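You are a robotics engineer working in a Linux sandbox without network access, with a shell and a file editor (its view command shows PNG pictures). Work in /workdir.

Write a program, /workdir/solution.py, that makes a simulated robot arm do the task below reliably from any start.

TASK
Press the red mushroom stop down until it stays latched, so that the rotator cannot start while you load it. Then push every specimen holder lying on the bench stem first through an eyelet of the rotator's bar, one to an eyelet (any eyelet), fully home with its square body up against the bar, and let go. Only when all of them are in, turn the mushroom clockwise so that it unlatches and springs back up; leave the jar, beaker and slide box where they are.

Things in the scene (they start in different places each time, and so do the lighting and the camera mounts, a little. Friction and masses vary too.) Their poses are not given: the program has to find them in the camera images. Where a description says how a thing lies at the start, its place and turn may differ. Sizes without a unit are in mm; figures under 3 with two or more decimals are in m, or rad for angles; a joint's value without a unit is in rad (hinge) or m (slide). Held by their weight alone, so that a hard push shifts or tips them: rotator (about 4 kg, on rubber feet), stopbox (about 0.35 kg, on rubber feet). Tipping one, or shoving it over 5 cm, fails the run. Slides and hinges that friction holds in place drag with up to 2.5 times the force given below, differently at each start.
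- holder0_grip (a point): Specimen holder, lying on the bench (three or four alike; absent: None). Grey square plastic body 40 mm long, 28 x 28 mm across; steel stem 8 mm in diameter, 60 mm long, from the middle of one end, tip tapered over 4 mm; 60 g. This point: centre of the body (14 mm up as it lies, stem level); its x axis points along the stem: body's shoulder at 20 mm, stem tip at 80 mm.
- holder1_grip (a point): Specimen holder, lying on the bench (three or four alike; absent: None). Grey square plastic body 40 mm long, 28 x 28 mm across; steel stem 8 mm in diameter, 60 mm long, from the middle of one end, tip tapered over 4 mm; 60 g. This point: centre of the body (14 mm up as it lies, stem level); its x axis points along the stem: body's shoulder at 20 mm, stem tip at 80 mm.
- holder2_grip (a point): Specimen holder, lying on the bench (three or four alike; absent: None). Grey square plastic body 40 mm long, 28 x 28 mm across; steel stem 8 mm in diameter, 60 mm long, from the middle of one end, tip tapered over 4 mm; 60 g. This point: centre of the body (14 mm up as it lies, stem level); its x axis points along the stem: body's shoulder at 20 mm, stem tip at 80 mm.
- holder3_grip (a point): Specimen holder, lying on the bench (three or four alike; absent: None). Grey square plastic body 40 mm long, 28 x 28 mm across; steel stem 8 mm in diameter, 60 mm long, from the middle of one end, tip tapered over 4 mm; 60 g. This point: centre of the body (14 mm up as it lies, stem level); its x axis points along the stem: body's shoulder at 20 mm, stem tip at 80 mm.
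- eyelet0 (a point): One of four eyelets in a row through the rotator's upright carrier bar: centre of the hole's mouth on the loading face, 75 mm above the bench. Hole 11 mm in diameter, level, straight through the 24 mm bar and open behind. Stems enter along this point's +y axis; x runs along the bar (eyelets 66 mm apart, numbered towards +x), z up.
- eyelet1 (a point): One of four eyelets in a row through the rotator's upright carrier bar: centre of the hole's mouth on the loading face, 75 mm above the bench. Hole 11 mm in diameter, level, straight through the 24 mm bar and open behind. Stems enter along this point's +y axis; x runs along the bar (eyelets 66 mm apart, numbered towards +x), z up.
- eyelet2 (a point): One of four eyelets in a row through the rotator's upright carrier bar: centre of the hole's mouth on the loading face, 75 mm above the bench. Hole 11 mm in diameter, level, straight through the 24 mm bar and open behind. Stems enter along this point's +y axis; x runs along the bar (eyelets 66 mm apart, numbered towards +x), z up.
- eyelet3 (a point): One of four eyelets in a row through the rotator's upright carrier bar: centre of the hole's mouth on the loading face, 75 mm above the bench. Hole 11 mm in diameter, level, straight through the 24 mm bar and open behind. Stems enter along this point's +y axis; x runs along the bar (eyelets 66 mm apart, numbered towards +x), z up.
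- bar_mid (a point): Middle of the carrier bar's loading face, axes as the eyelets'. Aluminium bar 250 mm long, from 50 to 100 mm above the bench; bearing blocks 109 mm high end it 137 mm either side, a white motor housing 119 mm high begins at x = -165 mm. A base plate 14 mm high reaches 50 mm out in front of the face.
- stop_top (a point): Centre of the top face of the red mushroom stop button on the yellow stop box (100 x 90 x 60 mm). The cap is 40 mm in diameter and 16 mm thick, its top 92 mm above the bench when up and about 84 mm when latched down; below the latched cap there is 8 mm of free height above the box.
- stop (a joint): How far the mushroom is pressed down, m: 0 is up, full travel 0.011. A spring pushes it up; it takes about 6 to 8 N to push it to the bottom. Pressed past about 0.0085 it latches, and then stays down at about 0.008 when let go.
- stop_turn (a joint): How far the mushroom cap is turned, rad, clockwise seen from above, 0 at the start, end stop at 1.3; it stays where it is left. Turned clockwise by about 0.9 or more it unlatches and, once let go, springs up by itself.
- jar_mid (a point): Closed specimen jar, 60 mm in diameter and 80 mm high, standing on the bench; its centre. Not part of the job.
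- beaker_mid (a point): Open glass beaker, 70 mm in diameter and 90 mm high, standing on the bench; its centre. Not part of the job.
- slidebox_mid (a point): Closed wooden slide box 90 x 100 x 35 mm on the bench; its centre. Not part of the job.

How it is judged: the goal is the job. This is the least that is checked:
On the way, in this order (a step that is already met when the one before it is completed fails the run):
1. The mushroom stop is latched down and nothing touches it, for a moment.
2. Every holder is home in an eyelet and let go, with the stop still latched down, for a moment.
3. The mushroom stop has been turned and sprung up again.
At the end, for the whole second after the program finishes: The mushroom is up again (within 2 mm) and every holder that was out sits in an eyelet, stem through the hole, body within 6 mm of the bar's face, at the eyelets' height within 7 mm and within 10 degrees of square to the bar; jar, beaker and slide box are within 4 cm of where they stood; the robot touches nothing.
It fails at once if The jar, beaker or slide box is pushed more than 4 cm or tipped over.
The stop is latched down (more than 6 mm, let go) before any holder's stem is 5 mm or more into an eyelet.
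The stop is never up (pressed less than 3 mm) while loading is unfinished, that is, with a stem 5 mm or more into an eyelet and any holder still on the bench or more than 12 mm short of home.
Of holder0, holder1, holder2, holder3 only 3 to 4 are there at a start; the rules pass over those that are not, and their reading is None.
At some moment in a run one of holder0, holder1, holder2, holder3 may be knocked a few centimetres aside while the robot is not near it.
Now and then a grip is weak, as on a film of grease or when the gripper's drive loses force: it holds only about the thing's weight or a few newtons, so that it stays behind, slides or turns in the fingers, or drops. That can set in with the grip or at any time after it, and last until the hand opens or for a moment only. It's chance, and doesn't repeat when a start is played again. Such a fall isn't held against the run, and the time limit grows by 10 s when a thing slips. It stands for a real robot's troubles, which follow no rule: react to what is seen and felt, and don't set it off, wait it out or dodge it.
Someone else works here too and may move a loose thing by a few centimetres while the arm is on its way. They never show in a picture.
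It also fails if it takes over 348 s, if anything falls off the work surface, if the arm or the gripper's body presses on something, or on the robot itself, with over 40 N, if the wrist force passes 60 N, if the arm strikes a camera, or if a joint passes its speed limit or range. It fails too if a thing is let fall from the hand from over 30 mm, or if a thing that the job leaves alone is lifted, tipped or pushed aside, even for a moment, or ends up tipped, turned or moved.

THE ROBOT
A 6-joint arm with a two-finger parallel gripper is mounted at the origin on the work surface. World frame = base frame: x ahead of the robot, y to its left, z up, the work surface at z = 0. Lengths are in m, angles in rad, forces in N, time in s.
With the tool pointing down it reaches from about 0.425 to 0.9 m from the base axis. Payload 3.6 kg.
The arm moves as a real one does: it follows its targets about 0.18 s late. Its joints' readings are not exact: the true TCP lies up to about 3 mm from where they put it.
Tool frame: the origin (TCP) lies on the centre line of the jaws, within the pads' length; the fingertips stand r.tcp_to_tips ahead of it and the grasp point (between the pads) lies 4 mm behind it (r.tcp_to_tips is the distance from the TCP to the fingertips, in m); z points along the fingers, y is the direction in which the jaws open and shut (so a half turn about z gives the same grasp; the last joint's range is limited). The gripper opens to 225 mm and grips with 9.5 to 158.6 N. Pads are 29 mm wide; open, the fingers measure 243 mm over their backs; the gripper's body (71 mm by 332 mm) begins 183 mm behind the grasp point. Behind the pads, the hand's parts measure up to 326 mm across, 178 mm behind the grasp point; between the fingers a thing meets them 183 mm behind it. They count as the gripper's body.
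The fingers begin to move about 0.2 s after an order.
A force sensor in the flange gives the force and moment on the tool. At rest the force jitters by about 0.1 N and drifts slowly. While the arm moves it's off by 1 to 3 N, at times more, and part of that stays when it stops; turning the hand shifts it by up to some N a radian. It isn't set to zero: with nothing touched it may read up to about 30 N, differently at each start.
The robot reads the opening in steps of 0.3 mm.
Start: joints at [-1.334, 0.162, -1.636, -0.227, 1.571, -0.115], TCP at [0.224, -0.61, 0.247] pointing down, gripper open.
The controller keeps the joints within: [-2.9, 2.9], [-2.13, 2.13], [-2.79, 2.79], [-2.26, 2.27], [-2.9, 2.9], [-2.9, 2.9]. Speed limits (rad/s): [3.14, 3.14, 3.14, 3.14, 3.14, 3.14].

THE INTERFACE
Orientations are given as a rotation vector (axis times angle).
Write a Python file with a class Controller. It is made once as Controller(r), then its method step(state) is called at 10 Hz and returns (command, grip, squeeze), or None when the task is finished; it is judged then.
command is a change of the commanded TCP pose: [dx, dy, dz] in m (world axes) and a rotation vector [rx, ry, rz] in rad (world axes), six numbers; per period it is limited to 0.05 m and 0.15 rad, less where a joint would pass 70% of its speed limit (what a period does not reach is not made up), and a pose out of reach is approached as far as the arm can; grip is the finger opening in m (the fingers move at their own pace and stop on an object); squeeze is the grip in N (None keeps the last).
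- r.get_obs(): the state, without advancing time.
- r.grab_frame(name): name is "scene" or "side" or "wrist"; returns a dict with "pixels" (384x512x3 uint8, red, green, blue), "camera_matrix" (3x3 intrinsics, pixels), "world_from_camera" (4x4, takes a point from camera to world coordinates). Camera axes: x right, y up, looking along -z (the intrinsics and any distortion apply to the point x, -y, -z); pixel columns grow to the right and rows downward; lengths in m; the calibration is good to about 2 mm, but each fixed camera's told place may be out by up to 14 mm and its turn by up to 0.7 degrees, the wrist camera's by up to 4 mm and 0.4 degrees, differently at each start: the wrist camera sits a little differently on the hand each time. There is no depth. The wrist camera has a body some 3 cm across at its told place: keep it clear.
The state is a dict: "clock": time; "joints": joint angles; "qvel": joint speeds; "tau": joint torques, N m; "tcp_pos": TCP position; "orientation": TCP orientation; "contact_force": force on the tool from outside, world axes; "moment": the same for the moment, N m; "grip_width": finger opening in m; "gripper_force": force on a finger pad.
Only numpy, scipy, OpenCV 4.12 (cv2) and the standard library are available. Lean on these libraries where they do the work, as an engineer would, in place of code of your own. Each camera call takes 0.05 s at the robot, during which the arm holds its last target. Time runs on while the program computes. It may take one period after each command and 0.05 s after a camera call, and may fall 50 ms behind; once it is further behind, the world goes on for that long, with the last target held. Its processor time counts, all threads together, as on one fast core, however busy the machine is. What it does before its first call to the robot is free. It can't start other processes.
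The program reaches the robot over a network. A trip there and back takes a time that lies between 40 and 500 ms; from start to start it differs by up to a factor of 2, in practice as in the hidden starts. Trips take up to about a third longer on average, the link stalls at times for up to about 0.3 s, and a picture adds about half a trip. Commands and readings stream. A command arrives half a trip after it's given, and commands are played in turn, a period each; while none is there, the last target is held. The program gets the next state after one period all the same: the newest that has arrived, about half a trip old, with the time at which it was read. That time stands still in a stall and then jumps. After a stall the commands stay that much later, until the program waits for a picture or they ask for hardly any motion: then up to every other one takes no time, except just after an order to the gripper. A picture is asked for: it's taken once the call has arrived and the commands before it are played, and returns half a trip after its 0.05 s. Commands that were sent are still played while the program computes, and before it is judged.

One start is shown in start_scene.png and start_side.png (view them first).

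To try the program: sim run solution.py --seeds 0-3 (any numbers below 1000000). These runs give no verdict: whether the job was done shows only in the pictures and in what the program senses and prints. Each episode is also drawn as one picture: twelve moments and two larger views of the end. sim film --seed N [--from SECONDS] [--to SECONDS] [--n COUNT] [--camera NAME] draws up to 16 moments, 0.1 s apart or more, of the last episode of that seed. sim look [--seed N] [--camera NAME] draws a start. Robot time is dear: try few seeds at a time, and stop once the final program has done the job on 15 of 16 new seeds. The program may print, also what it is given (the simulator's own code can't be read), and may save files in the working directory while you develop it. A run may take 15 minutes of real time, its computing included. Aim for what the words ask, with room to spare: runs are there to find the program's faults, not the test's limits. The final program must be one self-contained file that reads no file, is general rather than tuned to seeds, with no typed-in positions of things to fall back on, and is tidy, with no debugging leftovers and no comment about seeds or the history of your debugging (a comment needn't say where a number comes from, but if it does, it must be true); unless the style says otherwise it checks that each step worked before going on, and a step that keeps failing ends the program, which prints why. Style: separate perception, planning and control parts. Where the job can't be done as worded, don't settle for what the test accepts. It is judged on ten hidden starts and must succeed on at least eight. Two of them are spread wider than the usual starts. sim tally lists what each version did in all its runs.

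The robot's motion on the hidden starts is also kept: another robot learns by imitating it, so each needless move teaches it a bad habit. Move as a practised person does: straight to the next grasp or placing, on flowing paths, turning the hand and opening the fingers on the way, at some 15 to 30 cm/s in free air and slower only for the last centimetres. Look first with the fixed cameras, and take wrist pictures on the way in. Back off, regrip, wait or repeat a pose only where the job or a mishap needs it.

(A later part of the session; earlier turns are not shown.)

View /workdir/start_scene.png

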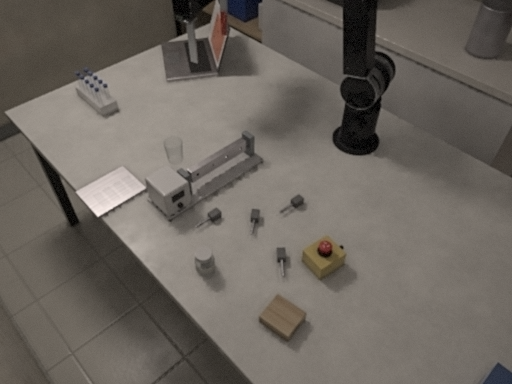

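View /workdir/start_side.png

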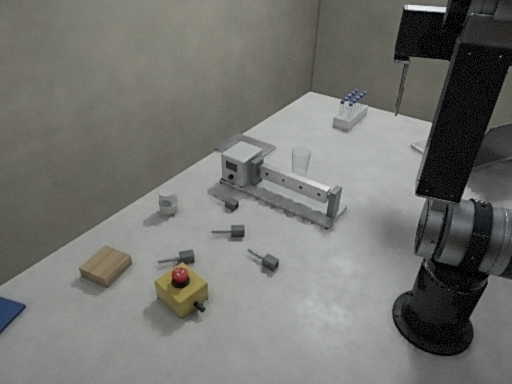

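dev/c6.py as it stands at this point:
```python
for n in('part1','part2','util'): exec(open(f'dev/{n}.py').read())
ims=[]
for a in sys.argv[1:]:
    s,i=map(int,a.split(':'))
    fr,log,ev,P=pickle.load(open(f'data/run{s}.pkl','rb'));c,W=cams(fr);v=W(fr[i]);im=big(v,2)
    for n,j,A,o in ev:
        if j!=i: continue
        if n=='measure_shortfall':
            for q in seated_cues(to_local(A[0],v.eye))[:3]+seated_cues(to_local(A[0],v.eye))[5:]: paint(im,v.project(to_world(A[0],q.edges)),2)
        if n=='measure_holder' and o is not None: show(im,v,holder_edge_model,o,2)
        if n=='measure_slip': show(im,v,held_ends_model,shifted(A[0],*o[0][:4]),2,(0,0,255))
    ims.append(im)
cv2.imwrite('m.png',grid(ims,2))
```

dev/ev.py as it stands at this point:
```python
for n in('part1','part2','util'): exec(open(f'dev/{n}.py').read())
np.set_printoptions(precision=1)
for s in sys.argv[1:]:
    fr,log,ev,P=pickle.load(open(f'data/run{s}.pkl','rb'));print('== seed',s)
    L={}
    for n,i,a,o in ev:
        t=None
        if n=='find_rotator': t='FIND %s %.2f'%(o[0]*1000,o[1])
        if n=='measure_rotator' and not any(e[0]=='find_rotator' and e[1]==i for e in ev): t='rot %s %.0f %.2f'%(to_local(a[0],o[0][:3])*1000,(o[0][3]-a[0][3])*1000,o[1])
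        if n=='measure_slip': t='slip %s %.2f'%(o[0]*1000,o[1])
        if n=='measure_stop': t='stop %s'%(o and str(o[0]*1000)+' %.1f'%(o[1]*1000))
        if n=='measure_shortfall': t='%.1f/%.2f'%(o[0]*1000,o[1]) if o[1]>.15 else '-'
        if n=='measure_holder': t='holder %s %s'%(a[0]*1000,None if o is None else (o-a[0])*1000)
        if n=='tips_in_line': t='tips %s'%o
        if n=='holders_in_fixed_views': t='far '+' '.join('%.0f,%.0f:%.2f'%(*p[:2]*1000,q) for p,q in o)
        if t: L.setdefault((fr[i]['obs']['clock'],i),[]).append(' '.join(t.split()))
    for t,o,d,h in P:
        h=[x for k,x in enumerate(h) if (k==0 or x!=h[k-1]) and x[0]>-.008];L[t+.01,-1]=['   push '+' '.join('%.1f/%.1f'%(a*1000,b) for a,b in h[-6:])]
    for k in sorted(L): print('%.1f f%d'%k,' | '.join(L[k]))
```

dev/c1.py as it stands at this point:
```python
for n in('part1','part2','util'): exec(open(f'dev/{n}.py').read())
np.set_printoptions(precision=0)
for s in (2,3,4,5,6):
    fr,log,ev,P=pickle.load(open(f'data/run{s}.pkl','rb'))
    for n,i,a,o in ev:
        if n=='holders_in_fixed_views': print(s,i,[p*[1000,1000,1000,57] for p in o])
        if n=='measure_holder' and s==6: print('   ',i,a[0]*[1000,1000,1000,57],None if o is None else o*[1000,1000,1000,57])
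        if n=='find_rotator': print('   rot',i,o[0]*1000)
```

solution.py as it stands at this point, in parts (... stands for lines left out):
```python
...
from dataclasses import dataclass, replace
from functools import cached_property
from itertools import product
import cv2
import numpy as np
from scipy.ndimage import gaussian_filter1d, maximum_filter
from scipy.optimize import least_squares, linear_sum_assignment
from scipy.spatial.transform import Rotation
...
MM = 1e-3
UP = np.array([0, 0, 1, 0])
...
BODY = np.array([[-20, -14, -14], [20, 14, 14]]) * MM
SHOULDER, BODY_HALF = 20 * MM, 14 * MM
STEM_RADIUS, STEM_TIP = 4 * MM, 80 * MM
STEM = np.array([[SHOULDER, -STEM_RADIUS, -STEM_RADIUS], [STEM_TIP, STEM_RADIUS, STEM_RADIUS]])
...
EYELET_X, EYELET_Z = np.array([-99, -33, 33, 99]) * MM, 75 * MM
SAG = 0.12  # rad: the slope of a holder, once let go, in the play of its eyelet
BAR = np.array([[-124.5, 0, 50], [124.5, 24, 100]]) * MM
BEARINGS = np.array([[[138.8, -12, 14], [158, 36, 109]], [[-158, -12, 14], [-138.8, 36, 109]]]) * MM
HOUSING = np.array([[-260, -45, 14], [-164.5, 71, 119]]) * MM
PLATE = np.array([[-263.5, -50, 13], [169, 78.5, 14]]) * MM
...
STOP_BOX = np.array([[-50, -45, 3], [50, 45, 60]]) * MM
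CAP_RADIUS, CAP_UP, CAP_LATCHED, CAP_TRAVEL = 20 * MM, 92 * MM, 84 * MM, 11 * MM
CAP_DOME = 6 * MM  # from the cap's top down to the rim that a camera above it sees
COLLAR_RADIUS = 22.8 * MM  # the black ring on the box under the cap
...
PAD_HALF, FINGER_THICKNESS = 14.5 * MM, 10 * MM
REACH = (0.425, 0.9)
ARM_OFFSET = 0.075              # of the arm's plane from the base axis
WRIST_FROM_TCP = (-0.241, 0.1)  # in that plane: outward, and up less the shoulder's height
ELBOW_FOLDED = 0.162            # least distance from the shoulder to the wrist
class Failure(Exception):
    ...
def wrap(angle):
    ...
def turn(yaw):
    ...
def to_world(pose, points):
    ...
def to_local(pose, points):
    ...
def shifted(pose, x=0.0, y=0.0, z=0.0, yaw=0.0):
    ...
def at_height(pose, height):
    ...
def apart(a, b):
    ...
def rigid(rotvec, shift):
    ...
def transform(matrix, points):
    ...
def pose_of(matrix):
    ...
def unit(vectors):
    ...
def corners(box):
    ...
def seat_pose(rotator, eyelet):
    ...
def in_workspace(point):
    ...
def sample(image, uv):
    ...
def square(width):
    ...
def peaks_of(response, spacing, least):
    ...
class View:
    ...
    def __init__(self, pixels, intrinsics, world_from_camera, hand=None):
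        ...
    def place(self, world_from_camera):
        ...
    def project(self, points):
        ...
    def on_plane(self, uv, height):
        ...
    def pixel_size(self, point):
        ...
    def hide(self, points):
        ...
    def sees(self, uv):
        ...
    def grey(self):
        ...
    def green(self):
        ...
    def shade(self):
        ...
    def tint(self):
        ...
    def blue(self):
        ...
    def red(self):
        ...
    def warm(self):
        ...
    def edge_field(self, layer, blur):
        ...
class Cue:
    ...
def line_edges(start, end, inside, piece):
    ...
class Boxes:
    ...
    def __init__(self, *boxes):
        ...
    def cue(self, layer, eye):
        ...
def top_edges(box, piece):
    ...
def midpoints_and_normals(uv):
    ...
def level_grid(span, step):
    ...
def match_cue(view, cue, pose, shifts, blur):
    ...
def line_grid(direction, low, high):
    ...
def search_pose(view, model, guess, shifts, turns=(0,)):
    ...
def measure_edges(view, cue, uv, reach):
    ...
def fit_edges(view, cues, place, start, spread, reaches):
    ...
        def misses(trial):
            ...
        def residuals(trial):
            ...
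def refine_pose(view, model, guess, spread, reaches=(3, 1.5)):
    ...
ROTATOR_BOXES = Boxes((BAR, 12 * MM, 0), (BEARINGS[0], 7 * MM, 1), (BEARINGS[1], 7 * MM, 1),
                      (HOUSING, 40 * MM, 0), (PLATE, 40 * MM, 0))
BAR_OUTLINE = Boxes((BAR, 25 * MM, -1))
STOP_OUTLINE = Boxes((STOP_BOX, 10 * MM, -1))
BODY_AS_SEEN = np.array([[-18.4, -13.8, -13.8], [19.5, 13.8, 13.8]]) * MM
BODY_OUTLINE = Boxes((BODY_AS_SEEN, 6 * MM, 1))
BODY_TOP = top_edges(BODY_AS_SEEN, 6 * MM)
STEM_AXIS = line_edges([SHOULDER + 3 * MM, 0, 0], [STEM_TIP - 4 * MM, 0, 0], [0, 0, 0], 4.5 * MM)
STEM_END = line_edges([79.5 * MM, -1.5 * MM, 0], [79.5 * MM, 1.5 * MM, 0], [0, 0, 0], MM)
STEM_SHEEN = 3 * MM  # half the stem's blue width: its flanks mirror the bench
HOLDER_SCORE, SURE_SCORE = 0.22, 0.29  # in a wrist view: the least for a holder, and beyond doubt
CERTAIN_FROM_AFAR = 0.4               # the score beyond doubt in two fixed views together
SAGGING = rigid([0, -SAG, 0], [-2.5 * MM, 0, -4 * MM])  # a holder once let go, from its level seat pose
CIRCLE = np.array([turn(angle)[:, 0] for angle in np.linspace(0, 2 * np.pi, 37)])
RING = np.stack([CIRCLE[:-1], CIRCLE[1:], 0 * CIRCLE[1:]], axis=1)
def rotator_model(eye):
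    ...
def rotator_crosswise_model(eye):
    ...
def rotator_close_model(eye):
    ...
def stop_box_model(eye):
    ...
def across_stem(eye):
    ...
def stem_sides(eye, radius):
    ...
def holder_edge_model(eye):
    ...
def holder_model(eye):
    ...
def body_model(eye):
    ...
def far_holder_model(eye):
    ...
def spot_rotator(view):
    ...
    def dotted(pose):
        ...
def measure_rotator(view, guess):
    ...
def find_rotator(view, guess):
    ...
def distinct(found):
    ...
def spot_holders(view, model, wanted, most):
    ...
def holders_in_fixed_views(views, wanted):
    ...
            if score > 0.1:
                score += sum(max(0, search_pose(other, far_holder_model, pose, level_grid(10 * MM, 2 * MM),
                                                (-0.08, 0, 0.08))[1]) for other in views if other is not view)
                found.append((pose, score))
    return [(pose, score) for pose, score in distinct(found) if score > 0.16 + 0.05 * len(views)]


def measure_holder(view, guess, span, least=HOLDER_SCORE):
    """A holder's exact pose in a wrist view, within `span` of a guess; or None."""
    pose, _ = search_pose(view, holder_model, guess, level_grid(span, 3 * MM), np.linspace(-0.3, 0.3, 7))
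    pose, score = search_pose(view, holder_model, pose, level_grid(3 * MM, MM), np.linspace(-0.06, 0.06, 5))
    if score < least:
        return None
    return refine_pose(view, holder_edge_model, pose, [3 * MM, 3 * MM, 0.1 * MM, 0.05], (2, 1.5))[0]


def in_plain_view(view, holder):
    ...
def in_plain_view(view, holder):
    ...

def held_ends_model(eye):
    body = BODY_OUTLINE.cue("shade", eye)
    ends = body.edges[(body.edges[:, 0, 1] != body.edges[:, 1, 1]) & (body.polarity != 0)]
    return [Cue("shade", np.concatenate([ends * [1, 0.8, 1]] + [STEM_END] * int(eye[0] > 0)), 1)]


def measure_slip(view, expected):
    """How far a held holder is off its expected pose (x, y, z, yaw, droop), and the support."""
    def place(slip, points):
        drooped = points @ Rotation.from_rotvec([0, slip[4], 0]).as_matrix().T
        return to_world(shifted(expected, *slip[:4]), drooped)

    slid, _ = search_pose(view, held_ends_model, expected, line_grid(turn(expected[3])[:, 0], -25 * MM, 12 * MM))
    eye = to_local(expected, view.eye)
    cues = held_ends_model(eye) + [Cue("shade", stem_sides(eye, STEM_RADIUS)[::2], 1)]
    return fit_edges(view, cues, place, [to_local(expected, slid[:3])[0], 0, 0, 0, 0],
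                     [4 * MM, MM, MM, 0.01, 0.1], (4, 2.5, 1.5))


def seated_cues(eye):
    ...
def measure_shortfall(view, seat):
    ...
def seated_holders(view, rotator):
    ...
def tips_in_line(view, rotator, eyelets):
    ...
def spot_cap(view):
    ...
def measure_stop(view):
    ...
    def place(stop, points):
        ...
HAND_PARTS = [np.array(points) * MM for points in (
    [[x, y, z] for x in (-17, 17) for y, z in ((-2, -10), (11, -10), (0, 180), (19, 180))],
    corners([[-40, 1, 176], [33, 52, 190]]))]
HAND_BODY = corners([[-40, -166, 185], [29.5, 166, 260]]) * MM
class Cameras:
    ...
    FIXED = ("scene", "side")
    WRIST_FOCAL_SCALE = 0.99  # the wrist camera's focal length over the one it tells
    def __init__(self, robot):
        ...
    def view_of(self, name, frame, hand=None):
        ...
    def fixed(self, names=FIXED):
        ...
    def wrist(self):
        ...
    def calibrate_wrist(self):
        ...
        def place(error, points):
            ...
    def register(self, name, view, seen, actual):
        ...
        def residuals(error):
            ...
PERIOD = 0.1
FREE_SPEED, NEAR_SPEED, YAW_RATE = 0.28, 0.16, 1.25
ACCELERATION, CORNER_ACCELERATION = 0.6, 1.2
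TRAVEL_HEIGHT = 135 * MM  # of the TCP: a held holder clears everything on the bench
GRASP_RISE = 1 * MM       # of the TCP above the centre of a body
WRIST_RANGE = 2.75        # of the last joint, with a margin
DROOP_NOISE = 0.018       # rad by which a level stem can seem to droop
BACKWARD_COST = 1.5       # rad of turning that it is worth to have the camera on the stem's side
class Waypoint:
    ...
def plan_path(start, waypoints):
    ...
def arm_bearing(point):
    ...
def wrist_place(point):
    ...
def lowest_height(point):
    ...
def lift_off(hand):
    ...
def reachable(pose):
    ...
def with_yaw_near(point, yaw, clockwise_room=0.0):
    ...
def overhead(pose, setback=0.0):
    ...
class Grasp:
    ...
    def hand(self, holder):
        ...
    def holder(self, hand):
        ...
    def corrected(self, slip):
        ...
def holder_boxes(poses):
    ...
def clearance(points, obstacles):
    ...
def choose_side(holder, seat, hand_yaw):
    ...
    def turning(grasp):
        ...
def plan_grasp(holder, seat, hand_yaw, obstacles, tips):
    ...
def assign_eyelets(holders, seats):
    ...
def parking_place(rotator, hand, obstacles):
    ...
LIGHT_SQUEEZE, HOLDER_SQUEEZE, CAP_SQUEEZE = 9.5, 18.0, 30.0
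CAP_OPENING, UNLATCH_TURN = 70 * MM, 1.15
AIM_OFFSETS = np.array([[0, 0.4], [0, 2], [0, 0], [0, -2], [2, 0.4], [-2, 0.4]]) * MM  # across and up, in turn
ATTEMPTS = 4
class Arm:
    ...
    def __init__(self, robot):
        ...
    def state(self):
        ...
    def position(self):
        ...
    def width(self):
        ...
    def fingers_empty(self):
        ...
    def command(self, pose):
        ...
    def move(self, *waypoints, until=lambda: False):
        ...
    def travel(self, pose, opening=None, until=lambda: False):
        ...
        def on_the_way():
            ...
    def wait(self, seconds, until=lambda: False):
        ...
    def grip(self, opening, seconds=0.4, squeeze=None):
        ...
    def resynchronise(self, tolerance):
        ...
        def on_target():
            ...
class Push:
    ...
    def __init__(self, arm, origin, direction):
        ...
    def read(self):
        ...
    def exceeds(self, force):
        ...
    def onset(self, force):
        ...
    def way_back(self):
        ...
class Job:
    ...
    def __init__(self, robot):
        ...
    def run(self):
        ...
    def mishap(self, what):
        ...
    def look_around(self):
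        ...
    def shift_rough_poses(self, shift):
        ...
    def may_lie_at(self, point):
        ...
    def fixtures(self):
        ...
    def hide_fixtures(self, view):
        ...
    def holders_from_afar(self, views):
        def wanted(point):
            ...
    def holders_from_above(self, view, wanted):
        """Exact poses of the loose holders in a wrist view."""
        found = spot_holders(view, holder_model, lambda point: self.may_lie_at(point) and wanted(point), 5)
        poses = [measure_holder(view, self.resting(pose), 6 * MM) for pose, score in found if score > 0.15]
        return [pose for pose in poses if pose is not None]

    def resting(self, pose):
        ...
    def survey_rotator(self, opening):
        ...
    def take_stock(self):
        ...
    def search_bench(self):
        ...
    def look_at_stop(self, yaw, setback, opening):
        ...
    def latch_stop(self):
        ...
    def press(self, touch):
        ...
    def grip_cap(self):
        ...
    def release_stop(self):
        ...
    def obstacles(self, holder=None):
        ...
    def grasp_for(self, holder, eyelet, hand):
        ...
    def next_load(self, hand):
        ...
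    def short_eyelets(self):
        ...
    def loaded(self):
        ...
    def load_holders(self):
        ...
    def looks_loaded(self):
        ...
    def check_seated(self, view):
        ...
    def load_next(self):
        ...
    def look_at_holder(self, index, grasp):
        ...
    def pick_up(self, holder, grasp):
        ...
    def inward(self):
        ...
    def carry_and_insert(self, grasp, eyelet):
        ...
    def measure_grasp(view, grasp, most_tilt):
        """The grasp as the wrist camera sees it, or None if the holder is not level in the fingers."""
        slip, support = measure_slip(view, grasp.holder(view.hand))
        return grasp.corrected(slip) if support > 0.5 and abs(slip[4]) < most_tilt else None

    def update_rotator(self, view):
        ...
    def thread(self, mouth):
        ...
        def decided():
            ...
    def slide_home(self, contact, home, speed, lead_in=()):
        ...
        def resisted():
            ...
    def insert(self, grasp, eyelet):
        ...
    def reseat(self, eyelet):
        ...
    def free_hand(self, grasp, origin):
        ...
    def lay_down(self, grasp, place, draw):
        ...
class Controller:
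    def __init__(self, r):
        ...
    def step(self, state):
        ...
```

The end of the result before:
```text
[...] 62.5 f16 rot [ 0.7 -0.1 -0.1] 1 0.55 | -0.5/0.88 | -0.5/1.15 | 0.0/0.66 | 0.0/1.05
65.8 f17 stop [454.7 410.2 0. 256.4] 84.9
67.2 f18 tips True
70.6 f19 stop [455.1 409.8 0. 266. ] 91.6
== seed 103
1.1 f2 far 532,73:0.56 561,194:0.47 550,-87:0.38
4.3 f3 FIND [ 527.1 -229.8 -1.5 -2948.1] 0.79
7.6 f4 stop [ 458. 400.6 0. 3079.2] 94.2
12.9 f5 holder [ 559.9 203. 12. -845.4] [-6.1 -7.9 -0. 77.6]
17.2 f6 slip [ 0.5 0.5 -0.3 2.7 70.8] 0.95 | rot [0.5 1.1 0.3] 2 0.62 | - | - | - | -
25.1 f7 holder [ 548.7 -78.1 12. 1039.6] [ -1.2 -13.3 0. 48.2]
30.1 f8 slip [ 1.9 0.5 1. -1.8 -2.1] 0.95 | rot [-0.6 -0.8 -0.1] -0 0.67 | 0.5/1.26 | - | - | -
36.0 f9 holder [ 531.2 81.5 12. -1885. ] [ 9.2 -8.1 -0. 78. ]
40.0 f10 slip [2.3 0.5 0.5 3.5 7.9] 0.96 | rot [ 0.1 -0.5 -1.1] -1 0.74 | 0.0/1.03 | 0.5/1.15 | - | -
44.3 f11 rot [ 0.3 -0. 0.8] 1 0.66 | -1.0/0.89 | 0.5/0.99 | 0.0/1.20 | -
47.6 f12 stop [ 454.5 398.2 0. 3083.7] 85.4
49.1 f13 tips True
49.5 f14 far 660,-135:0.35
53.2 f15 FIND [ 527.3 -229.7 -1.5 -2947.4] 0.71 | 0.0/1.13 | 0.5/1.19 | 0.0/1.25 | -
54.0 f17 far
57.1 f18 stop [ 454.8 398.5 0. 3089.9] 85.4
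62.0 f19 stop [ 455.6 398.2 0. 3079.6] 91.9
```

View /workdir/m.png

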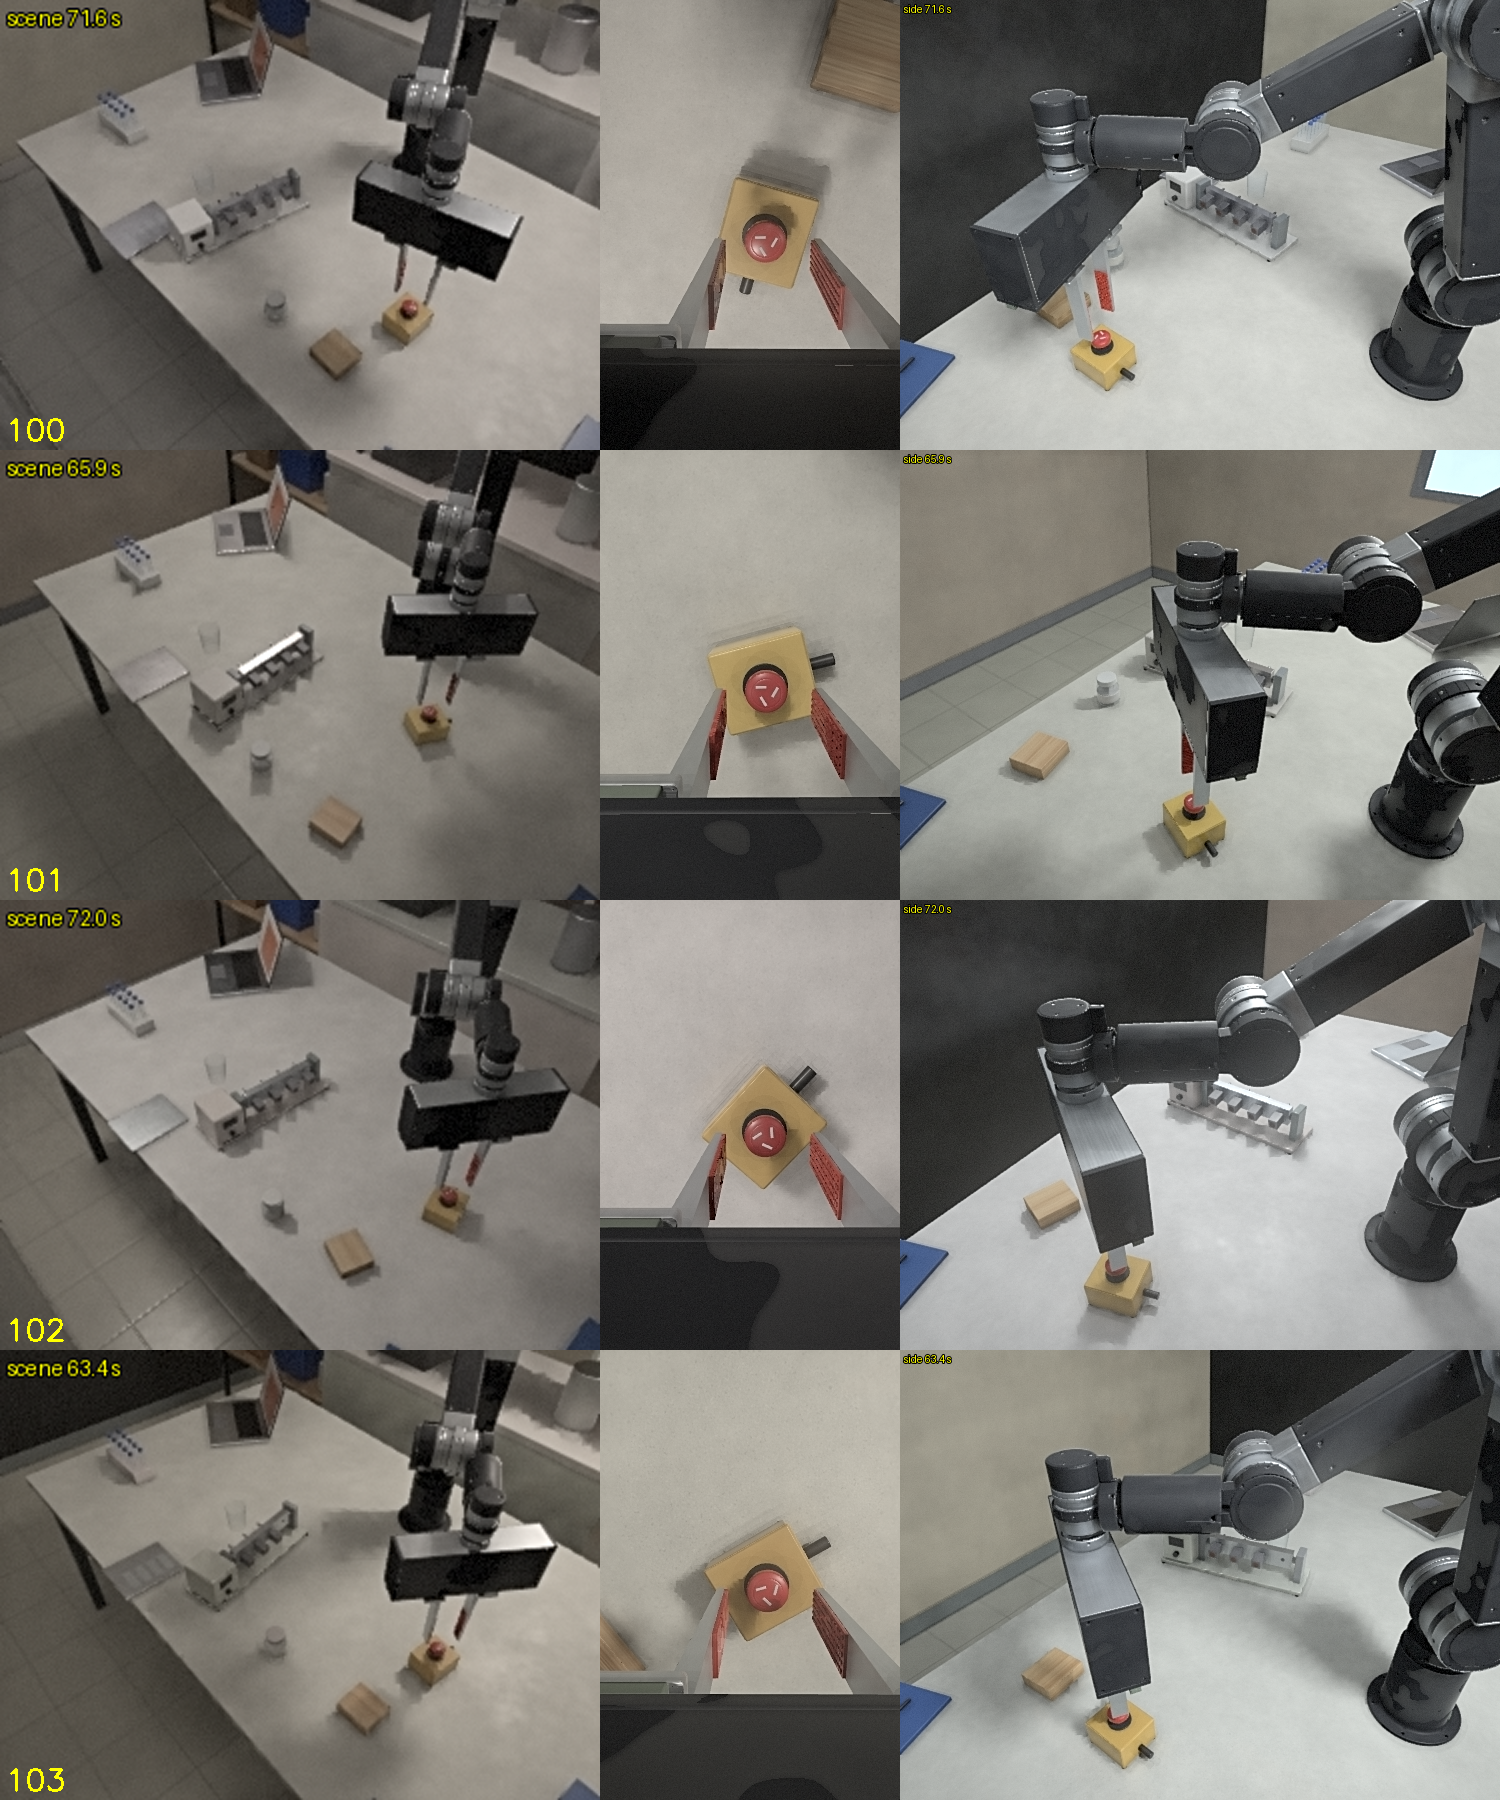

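```bash
cd /workdir && python3 dev/c6.py 102:6 102:13 101:9 101:8; python3 dev/ev.py 102 103| grep push | cut -c1-120; python3 - <<'E'
for n in('part1','part2','util'): exec(open(f'dev/{n}.py').read())
fr,log,ev,P=pickle.load(open('data/run103.pkl','rb'))
p=[o for n,i,a,o in ev if n=='holders_in_fixed_views' and i==14][0][0][0]
ims=[]
for i in(13,14):
    v=V(fr[i]);im=big(v,3);show(im,v,far_holder_model,p,3);ims.append(cv2.getRectSubPix(im,(600,400),tuple(v.project(p[:3])*3)))
cv2.imwrite('m2.png',grid(ims,2))
E
```

View /workdir/m.png

View /workdir/m2.png

```text
7.4 f-1    push 11.6/4.9 12.0/5.1 12.6/4.8 12.6/3.9 10.7/3.8 8.0/-0.3
17.0 f-1    push -7.3/0.0 -5.8/0.0 -2.5/-0.3 -0.8/0.2 0.8/-0.5 2.5/-0.5
18.7 f-1    push 63.4/1.5 63.5/1.6 63.5/1.5 63.5/1.5 63.5/1.6 63.5/1.6
35.0 f-1    push -7.6/0.0 -4.4/0.0 -2.6/0.1 -0.9/-0.6 0.7/-0.1 2.2/-0.5
36.7 f-1    push 39.8/-2.6 47.5/-2.5 53.6/-1.8 56.6/-1.2 58.4/-1.4 59.3/5.4
46.1 f-1    push -6.1/0.0 -4.4/0.0 -2.4/0.6 0.2/-0.1 1.5/0.2
47.7 f-1    push 61.4/2.3 61.5/2.2 61.7/2.5 61.8/2.5 62.0/2.5 62.1/3.6
58.2 f-1    push -7.0/0.0 -4.6/0.0 -2.7/0.1 -0.6/-0.2 1.2/0.4 2.1/-0.1
59.9 f-1    push 47.1/-0.2 50.7/-2.3 55.8/-2.4 58.0/-2.1 59.4/-1.7 59.9/5.4
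7.6 f-1    push 12.2/4.8 12.7/7.8 12.7/10.0 12.7/5.4 11.2/3.8 7.5/-0.9
17.2 f-1    push -4.3/0.0 -3.8/0.3 -2.9/1.0 -0.9/0.8 1.4/0.4
19.0 f-1    push 52.9/-0.3 55.5/0.3 56.9/0.1 58.8/0.2 59.7/3.4 59.8/5.5
30.2 f-1    push -7.3/0.0 -5.1/0.0 -3.8/0.3 -2.4/0.4 -0.4/0.0 1.3/-0.1
31.9 f-1    push 46.5/1.1 53.5/1.1 54.8/0.5 58.4/1.4 59.2/1.6 60.3/3.7
40.0 f-1    push -6.5/0.0 -5.7/0.0 -3.5/1.0 -0.5/0.1 1.4/0.5
41.8 f-1    push 47.6/0.6 50.9/0.2 56.7/0.8 58.5/0.7 59.5/0.8 60.2/9.8
```

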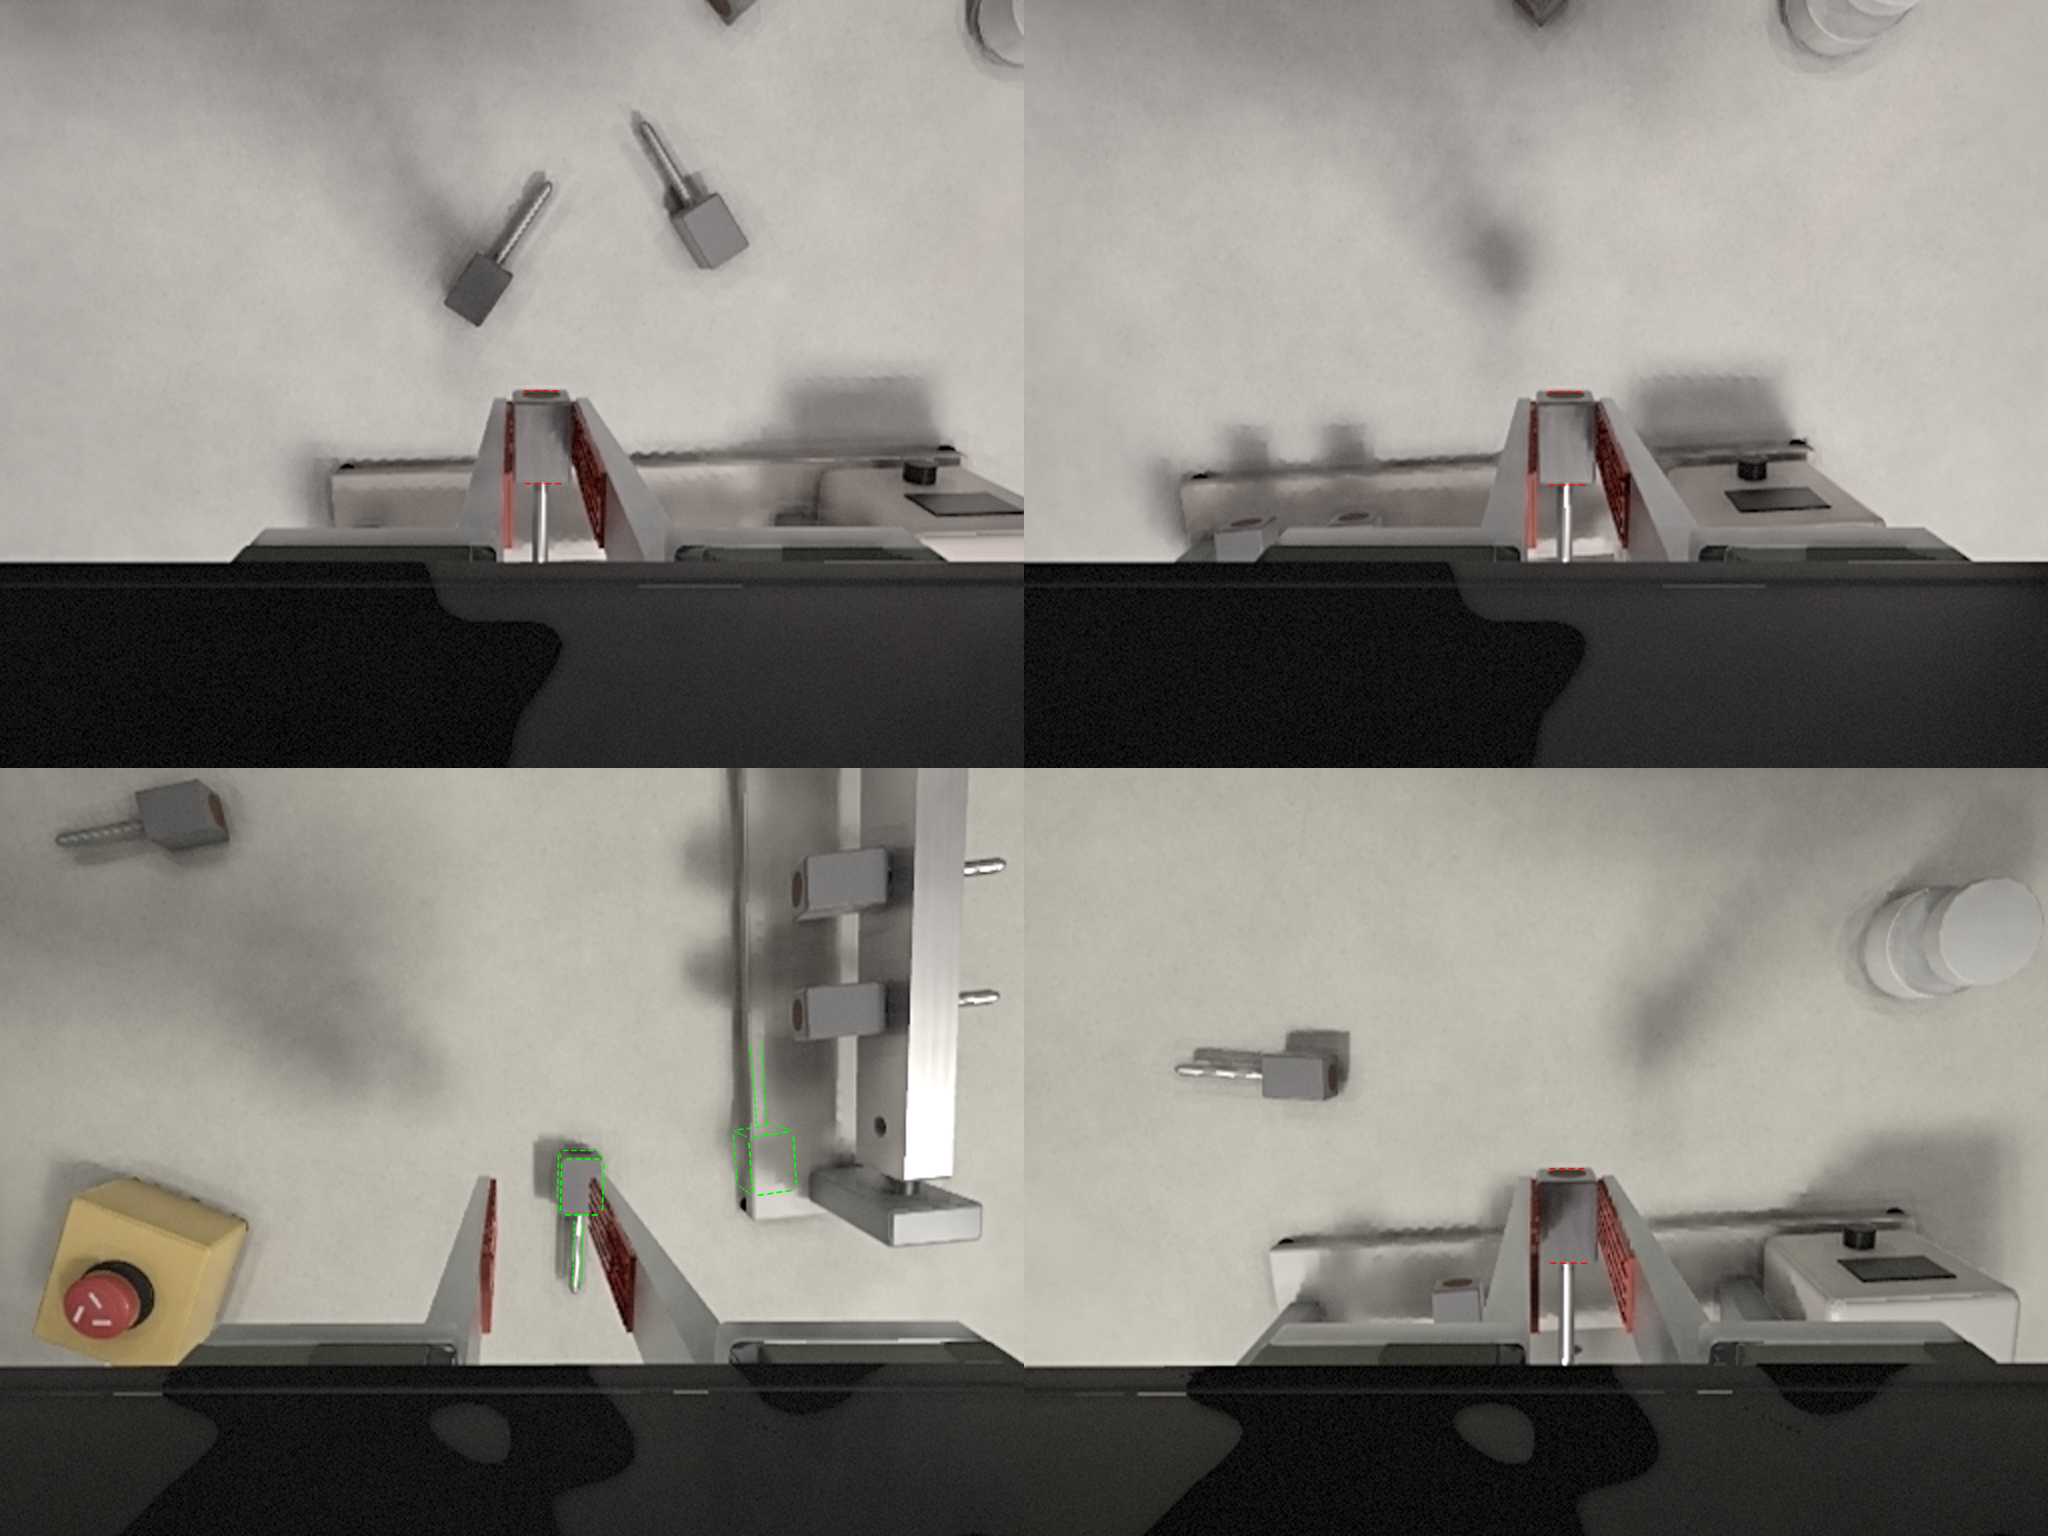

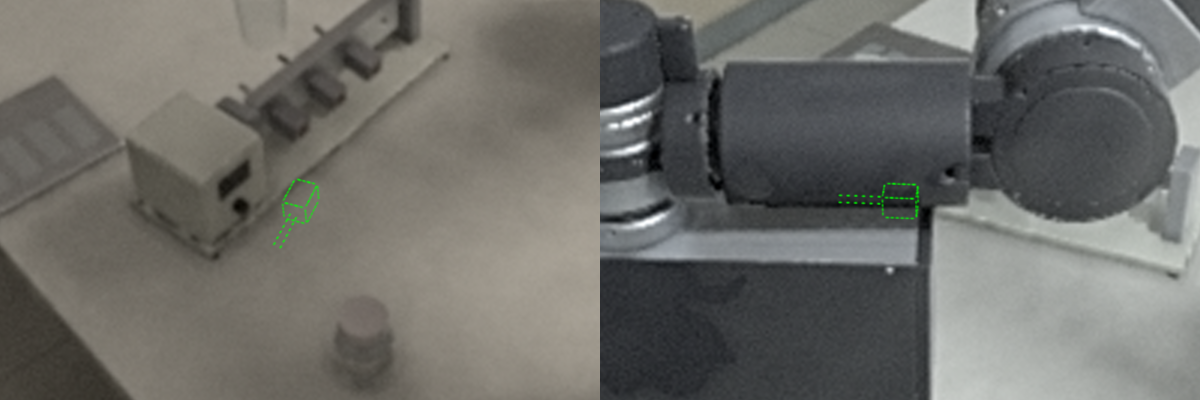

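```bash
cd /workdir && cat > dev/c8.py <<'E'
for n in('part1','part2','util'): exec(open(f'dev/{n}.py').read())
ims=[]
for s in (1,2,3,4,5,6,100,101,102,103):
    fr,log,ev,P=pickle.load(open(f'data/run{s}.pkl','rb'));c,W=cams(fr);A=[];B=[]
    for n,i,a,o in ev:
        if n=='measure_holder':
            v=W(fr[i]);p=a[0] if o is None else o
            if o is not None: A.append('%.2f/%.2f/%.2f'%(search_pose(v,holder_model,p,level_grid(MM,MM))[1],search_pose(v,body_model,p,level_grid(MM,MM))[1],refine_pose(v,holder_edge_model,p,[MM,MM,MM/10,.01],(1.5,))[1]))
        if n=='measure_slip':
            v=W(fr[i]);ex=a[0]
            def place(slip, points): return to_world(shifted(ex, *slip[:4]), points @ Rotation.from_rotvec([0, slip[4], 0]).as_matrix().T)
            eye=to_local(ex,v.eye)
            B.append('%s%.0f:%.2f/%.2f'%('FB'[int(eye[0]<0)],o[0][4]*1000,o[1],fit_edges(v,held_ends_model(eye),place,o[0],[1e-5]*5,(1.5,))[1]))
    print(s,*A);print('    ',*B)
    if s in(1,4,100,103,6):
      for f in [f for f in fr[3:] if f['name']!='wrist'][-2:]:
        v=V(f);st=f['obs'];h=pose_of(rigid(st['orientation'],st['tcp_pos']))
        v.hide(to_world(h,corners([[-50,-175,170],[50,175,300]])*MM))
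        v.hide(to_world(np.append(h[:3],arm_bearing(h)),corners([[-310,-130,270],[50,50,440]])*MM))
        ims.append((v.rgb[...,::-1]+(1-v.clear[...,None])*[0,0,70]).clip(0,255).astype(np.uint8))
cv2.imwrite('m.png',grid(ims,3))
E
python3 dev/c8.py
```

View /workdir/m.png

```text
1 0.44/0.40/0.67 0.44/0.48/0.61 0.46/0.40/0.71 0.23/0.58/0.77 0.40/0.40/0.78
     F137:0.94/0.88 F3:0.98/0.96 F4:0.98/0.96 B1:1.00/1.00 B6:0.97/0.92
2 0.40/0.20/0.51 0.35/0.27/0.41 0.37/0.25/0.49 0.45/0.42/0.70
     F-1:1.05/1.00 F41:1.00/1.00 F0:1.00/1.00 F-13:1.00/1.00
3 0.42/0.35/0.64 0.48/0.18/0.67 0.49/0.29/0.73 0.45/0.03/0.61
     F22:1.00/1.00 F-2:1.00/1.00 B-35:0.97/0.94 B-23:0.99/0.97
4 0.53/0.52/0.84 0.45/0.26/0.75 0.53/0.55/0.78
     F-9:0.97/0.94 B-2:0.85/0.99 F6:0.81/0.73
5 0.43/0.35/0.78 0.37/0.22/0.65 0.46/0.42/0.74 0.45/0.43/0.74 0.46/0.41/0.72
     B1:0.98/0.96 F13:1.00/1.00 F-5:1.00/1.00 F193:0.87/0.73 F0:0.95/0.90
6 0.44/0.38/0.79 0.42/0.40/0.71 0.49/0.53/0.75 0.49/0.45/0.78
     F5:0.99/0.97 F-2:0.90/0.80 F1:0.99/0.99 F-20:0.99/0.98
100 0.48/0.30/0.74 0.48/0.34/0.85 0.46/0.36/0.67 0.50/0.51/0.72 0.45/0.26/0.77
     F30:1.00/0.91 F144:0.83/0.82 F-14:1.00/1.00 B-1:1.00/1.00 B3:1.00/1.00
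101 0.50/0.42/0.69 0.46/0.31/0.82 0.51/0.36/0.78 0.23/0.02/0.31 0.52/0.51/0.76
     F29:0.90/0.78 B-44:0.68/0.62 B-10:0.71/0.62 F16:0.86/0.80
102 0.40/0.36/0.79 0.50/0.43/0.80 0.47/0.41/0.77 0.46/0.38/0.71 0.45/0.43/0.62
     B5:0.56/0.50 B-67:0.66/0.94 F-27:0.85/0.73 B30:0.57/0.53 F-20:0.87/0.73
103 0.37/0.35/0.61 0.39/0.36/0.57 0.44/0.43/0.64
     F71:0.95/0.90 F-2:0.95/0.90 F8:0.96/0.91
```

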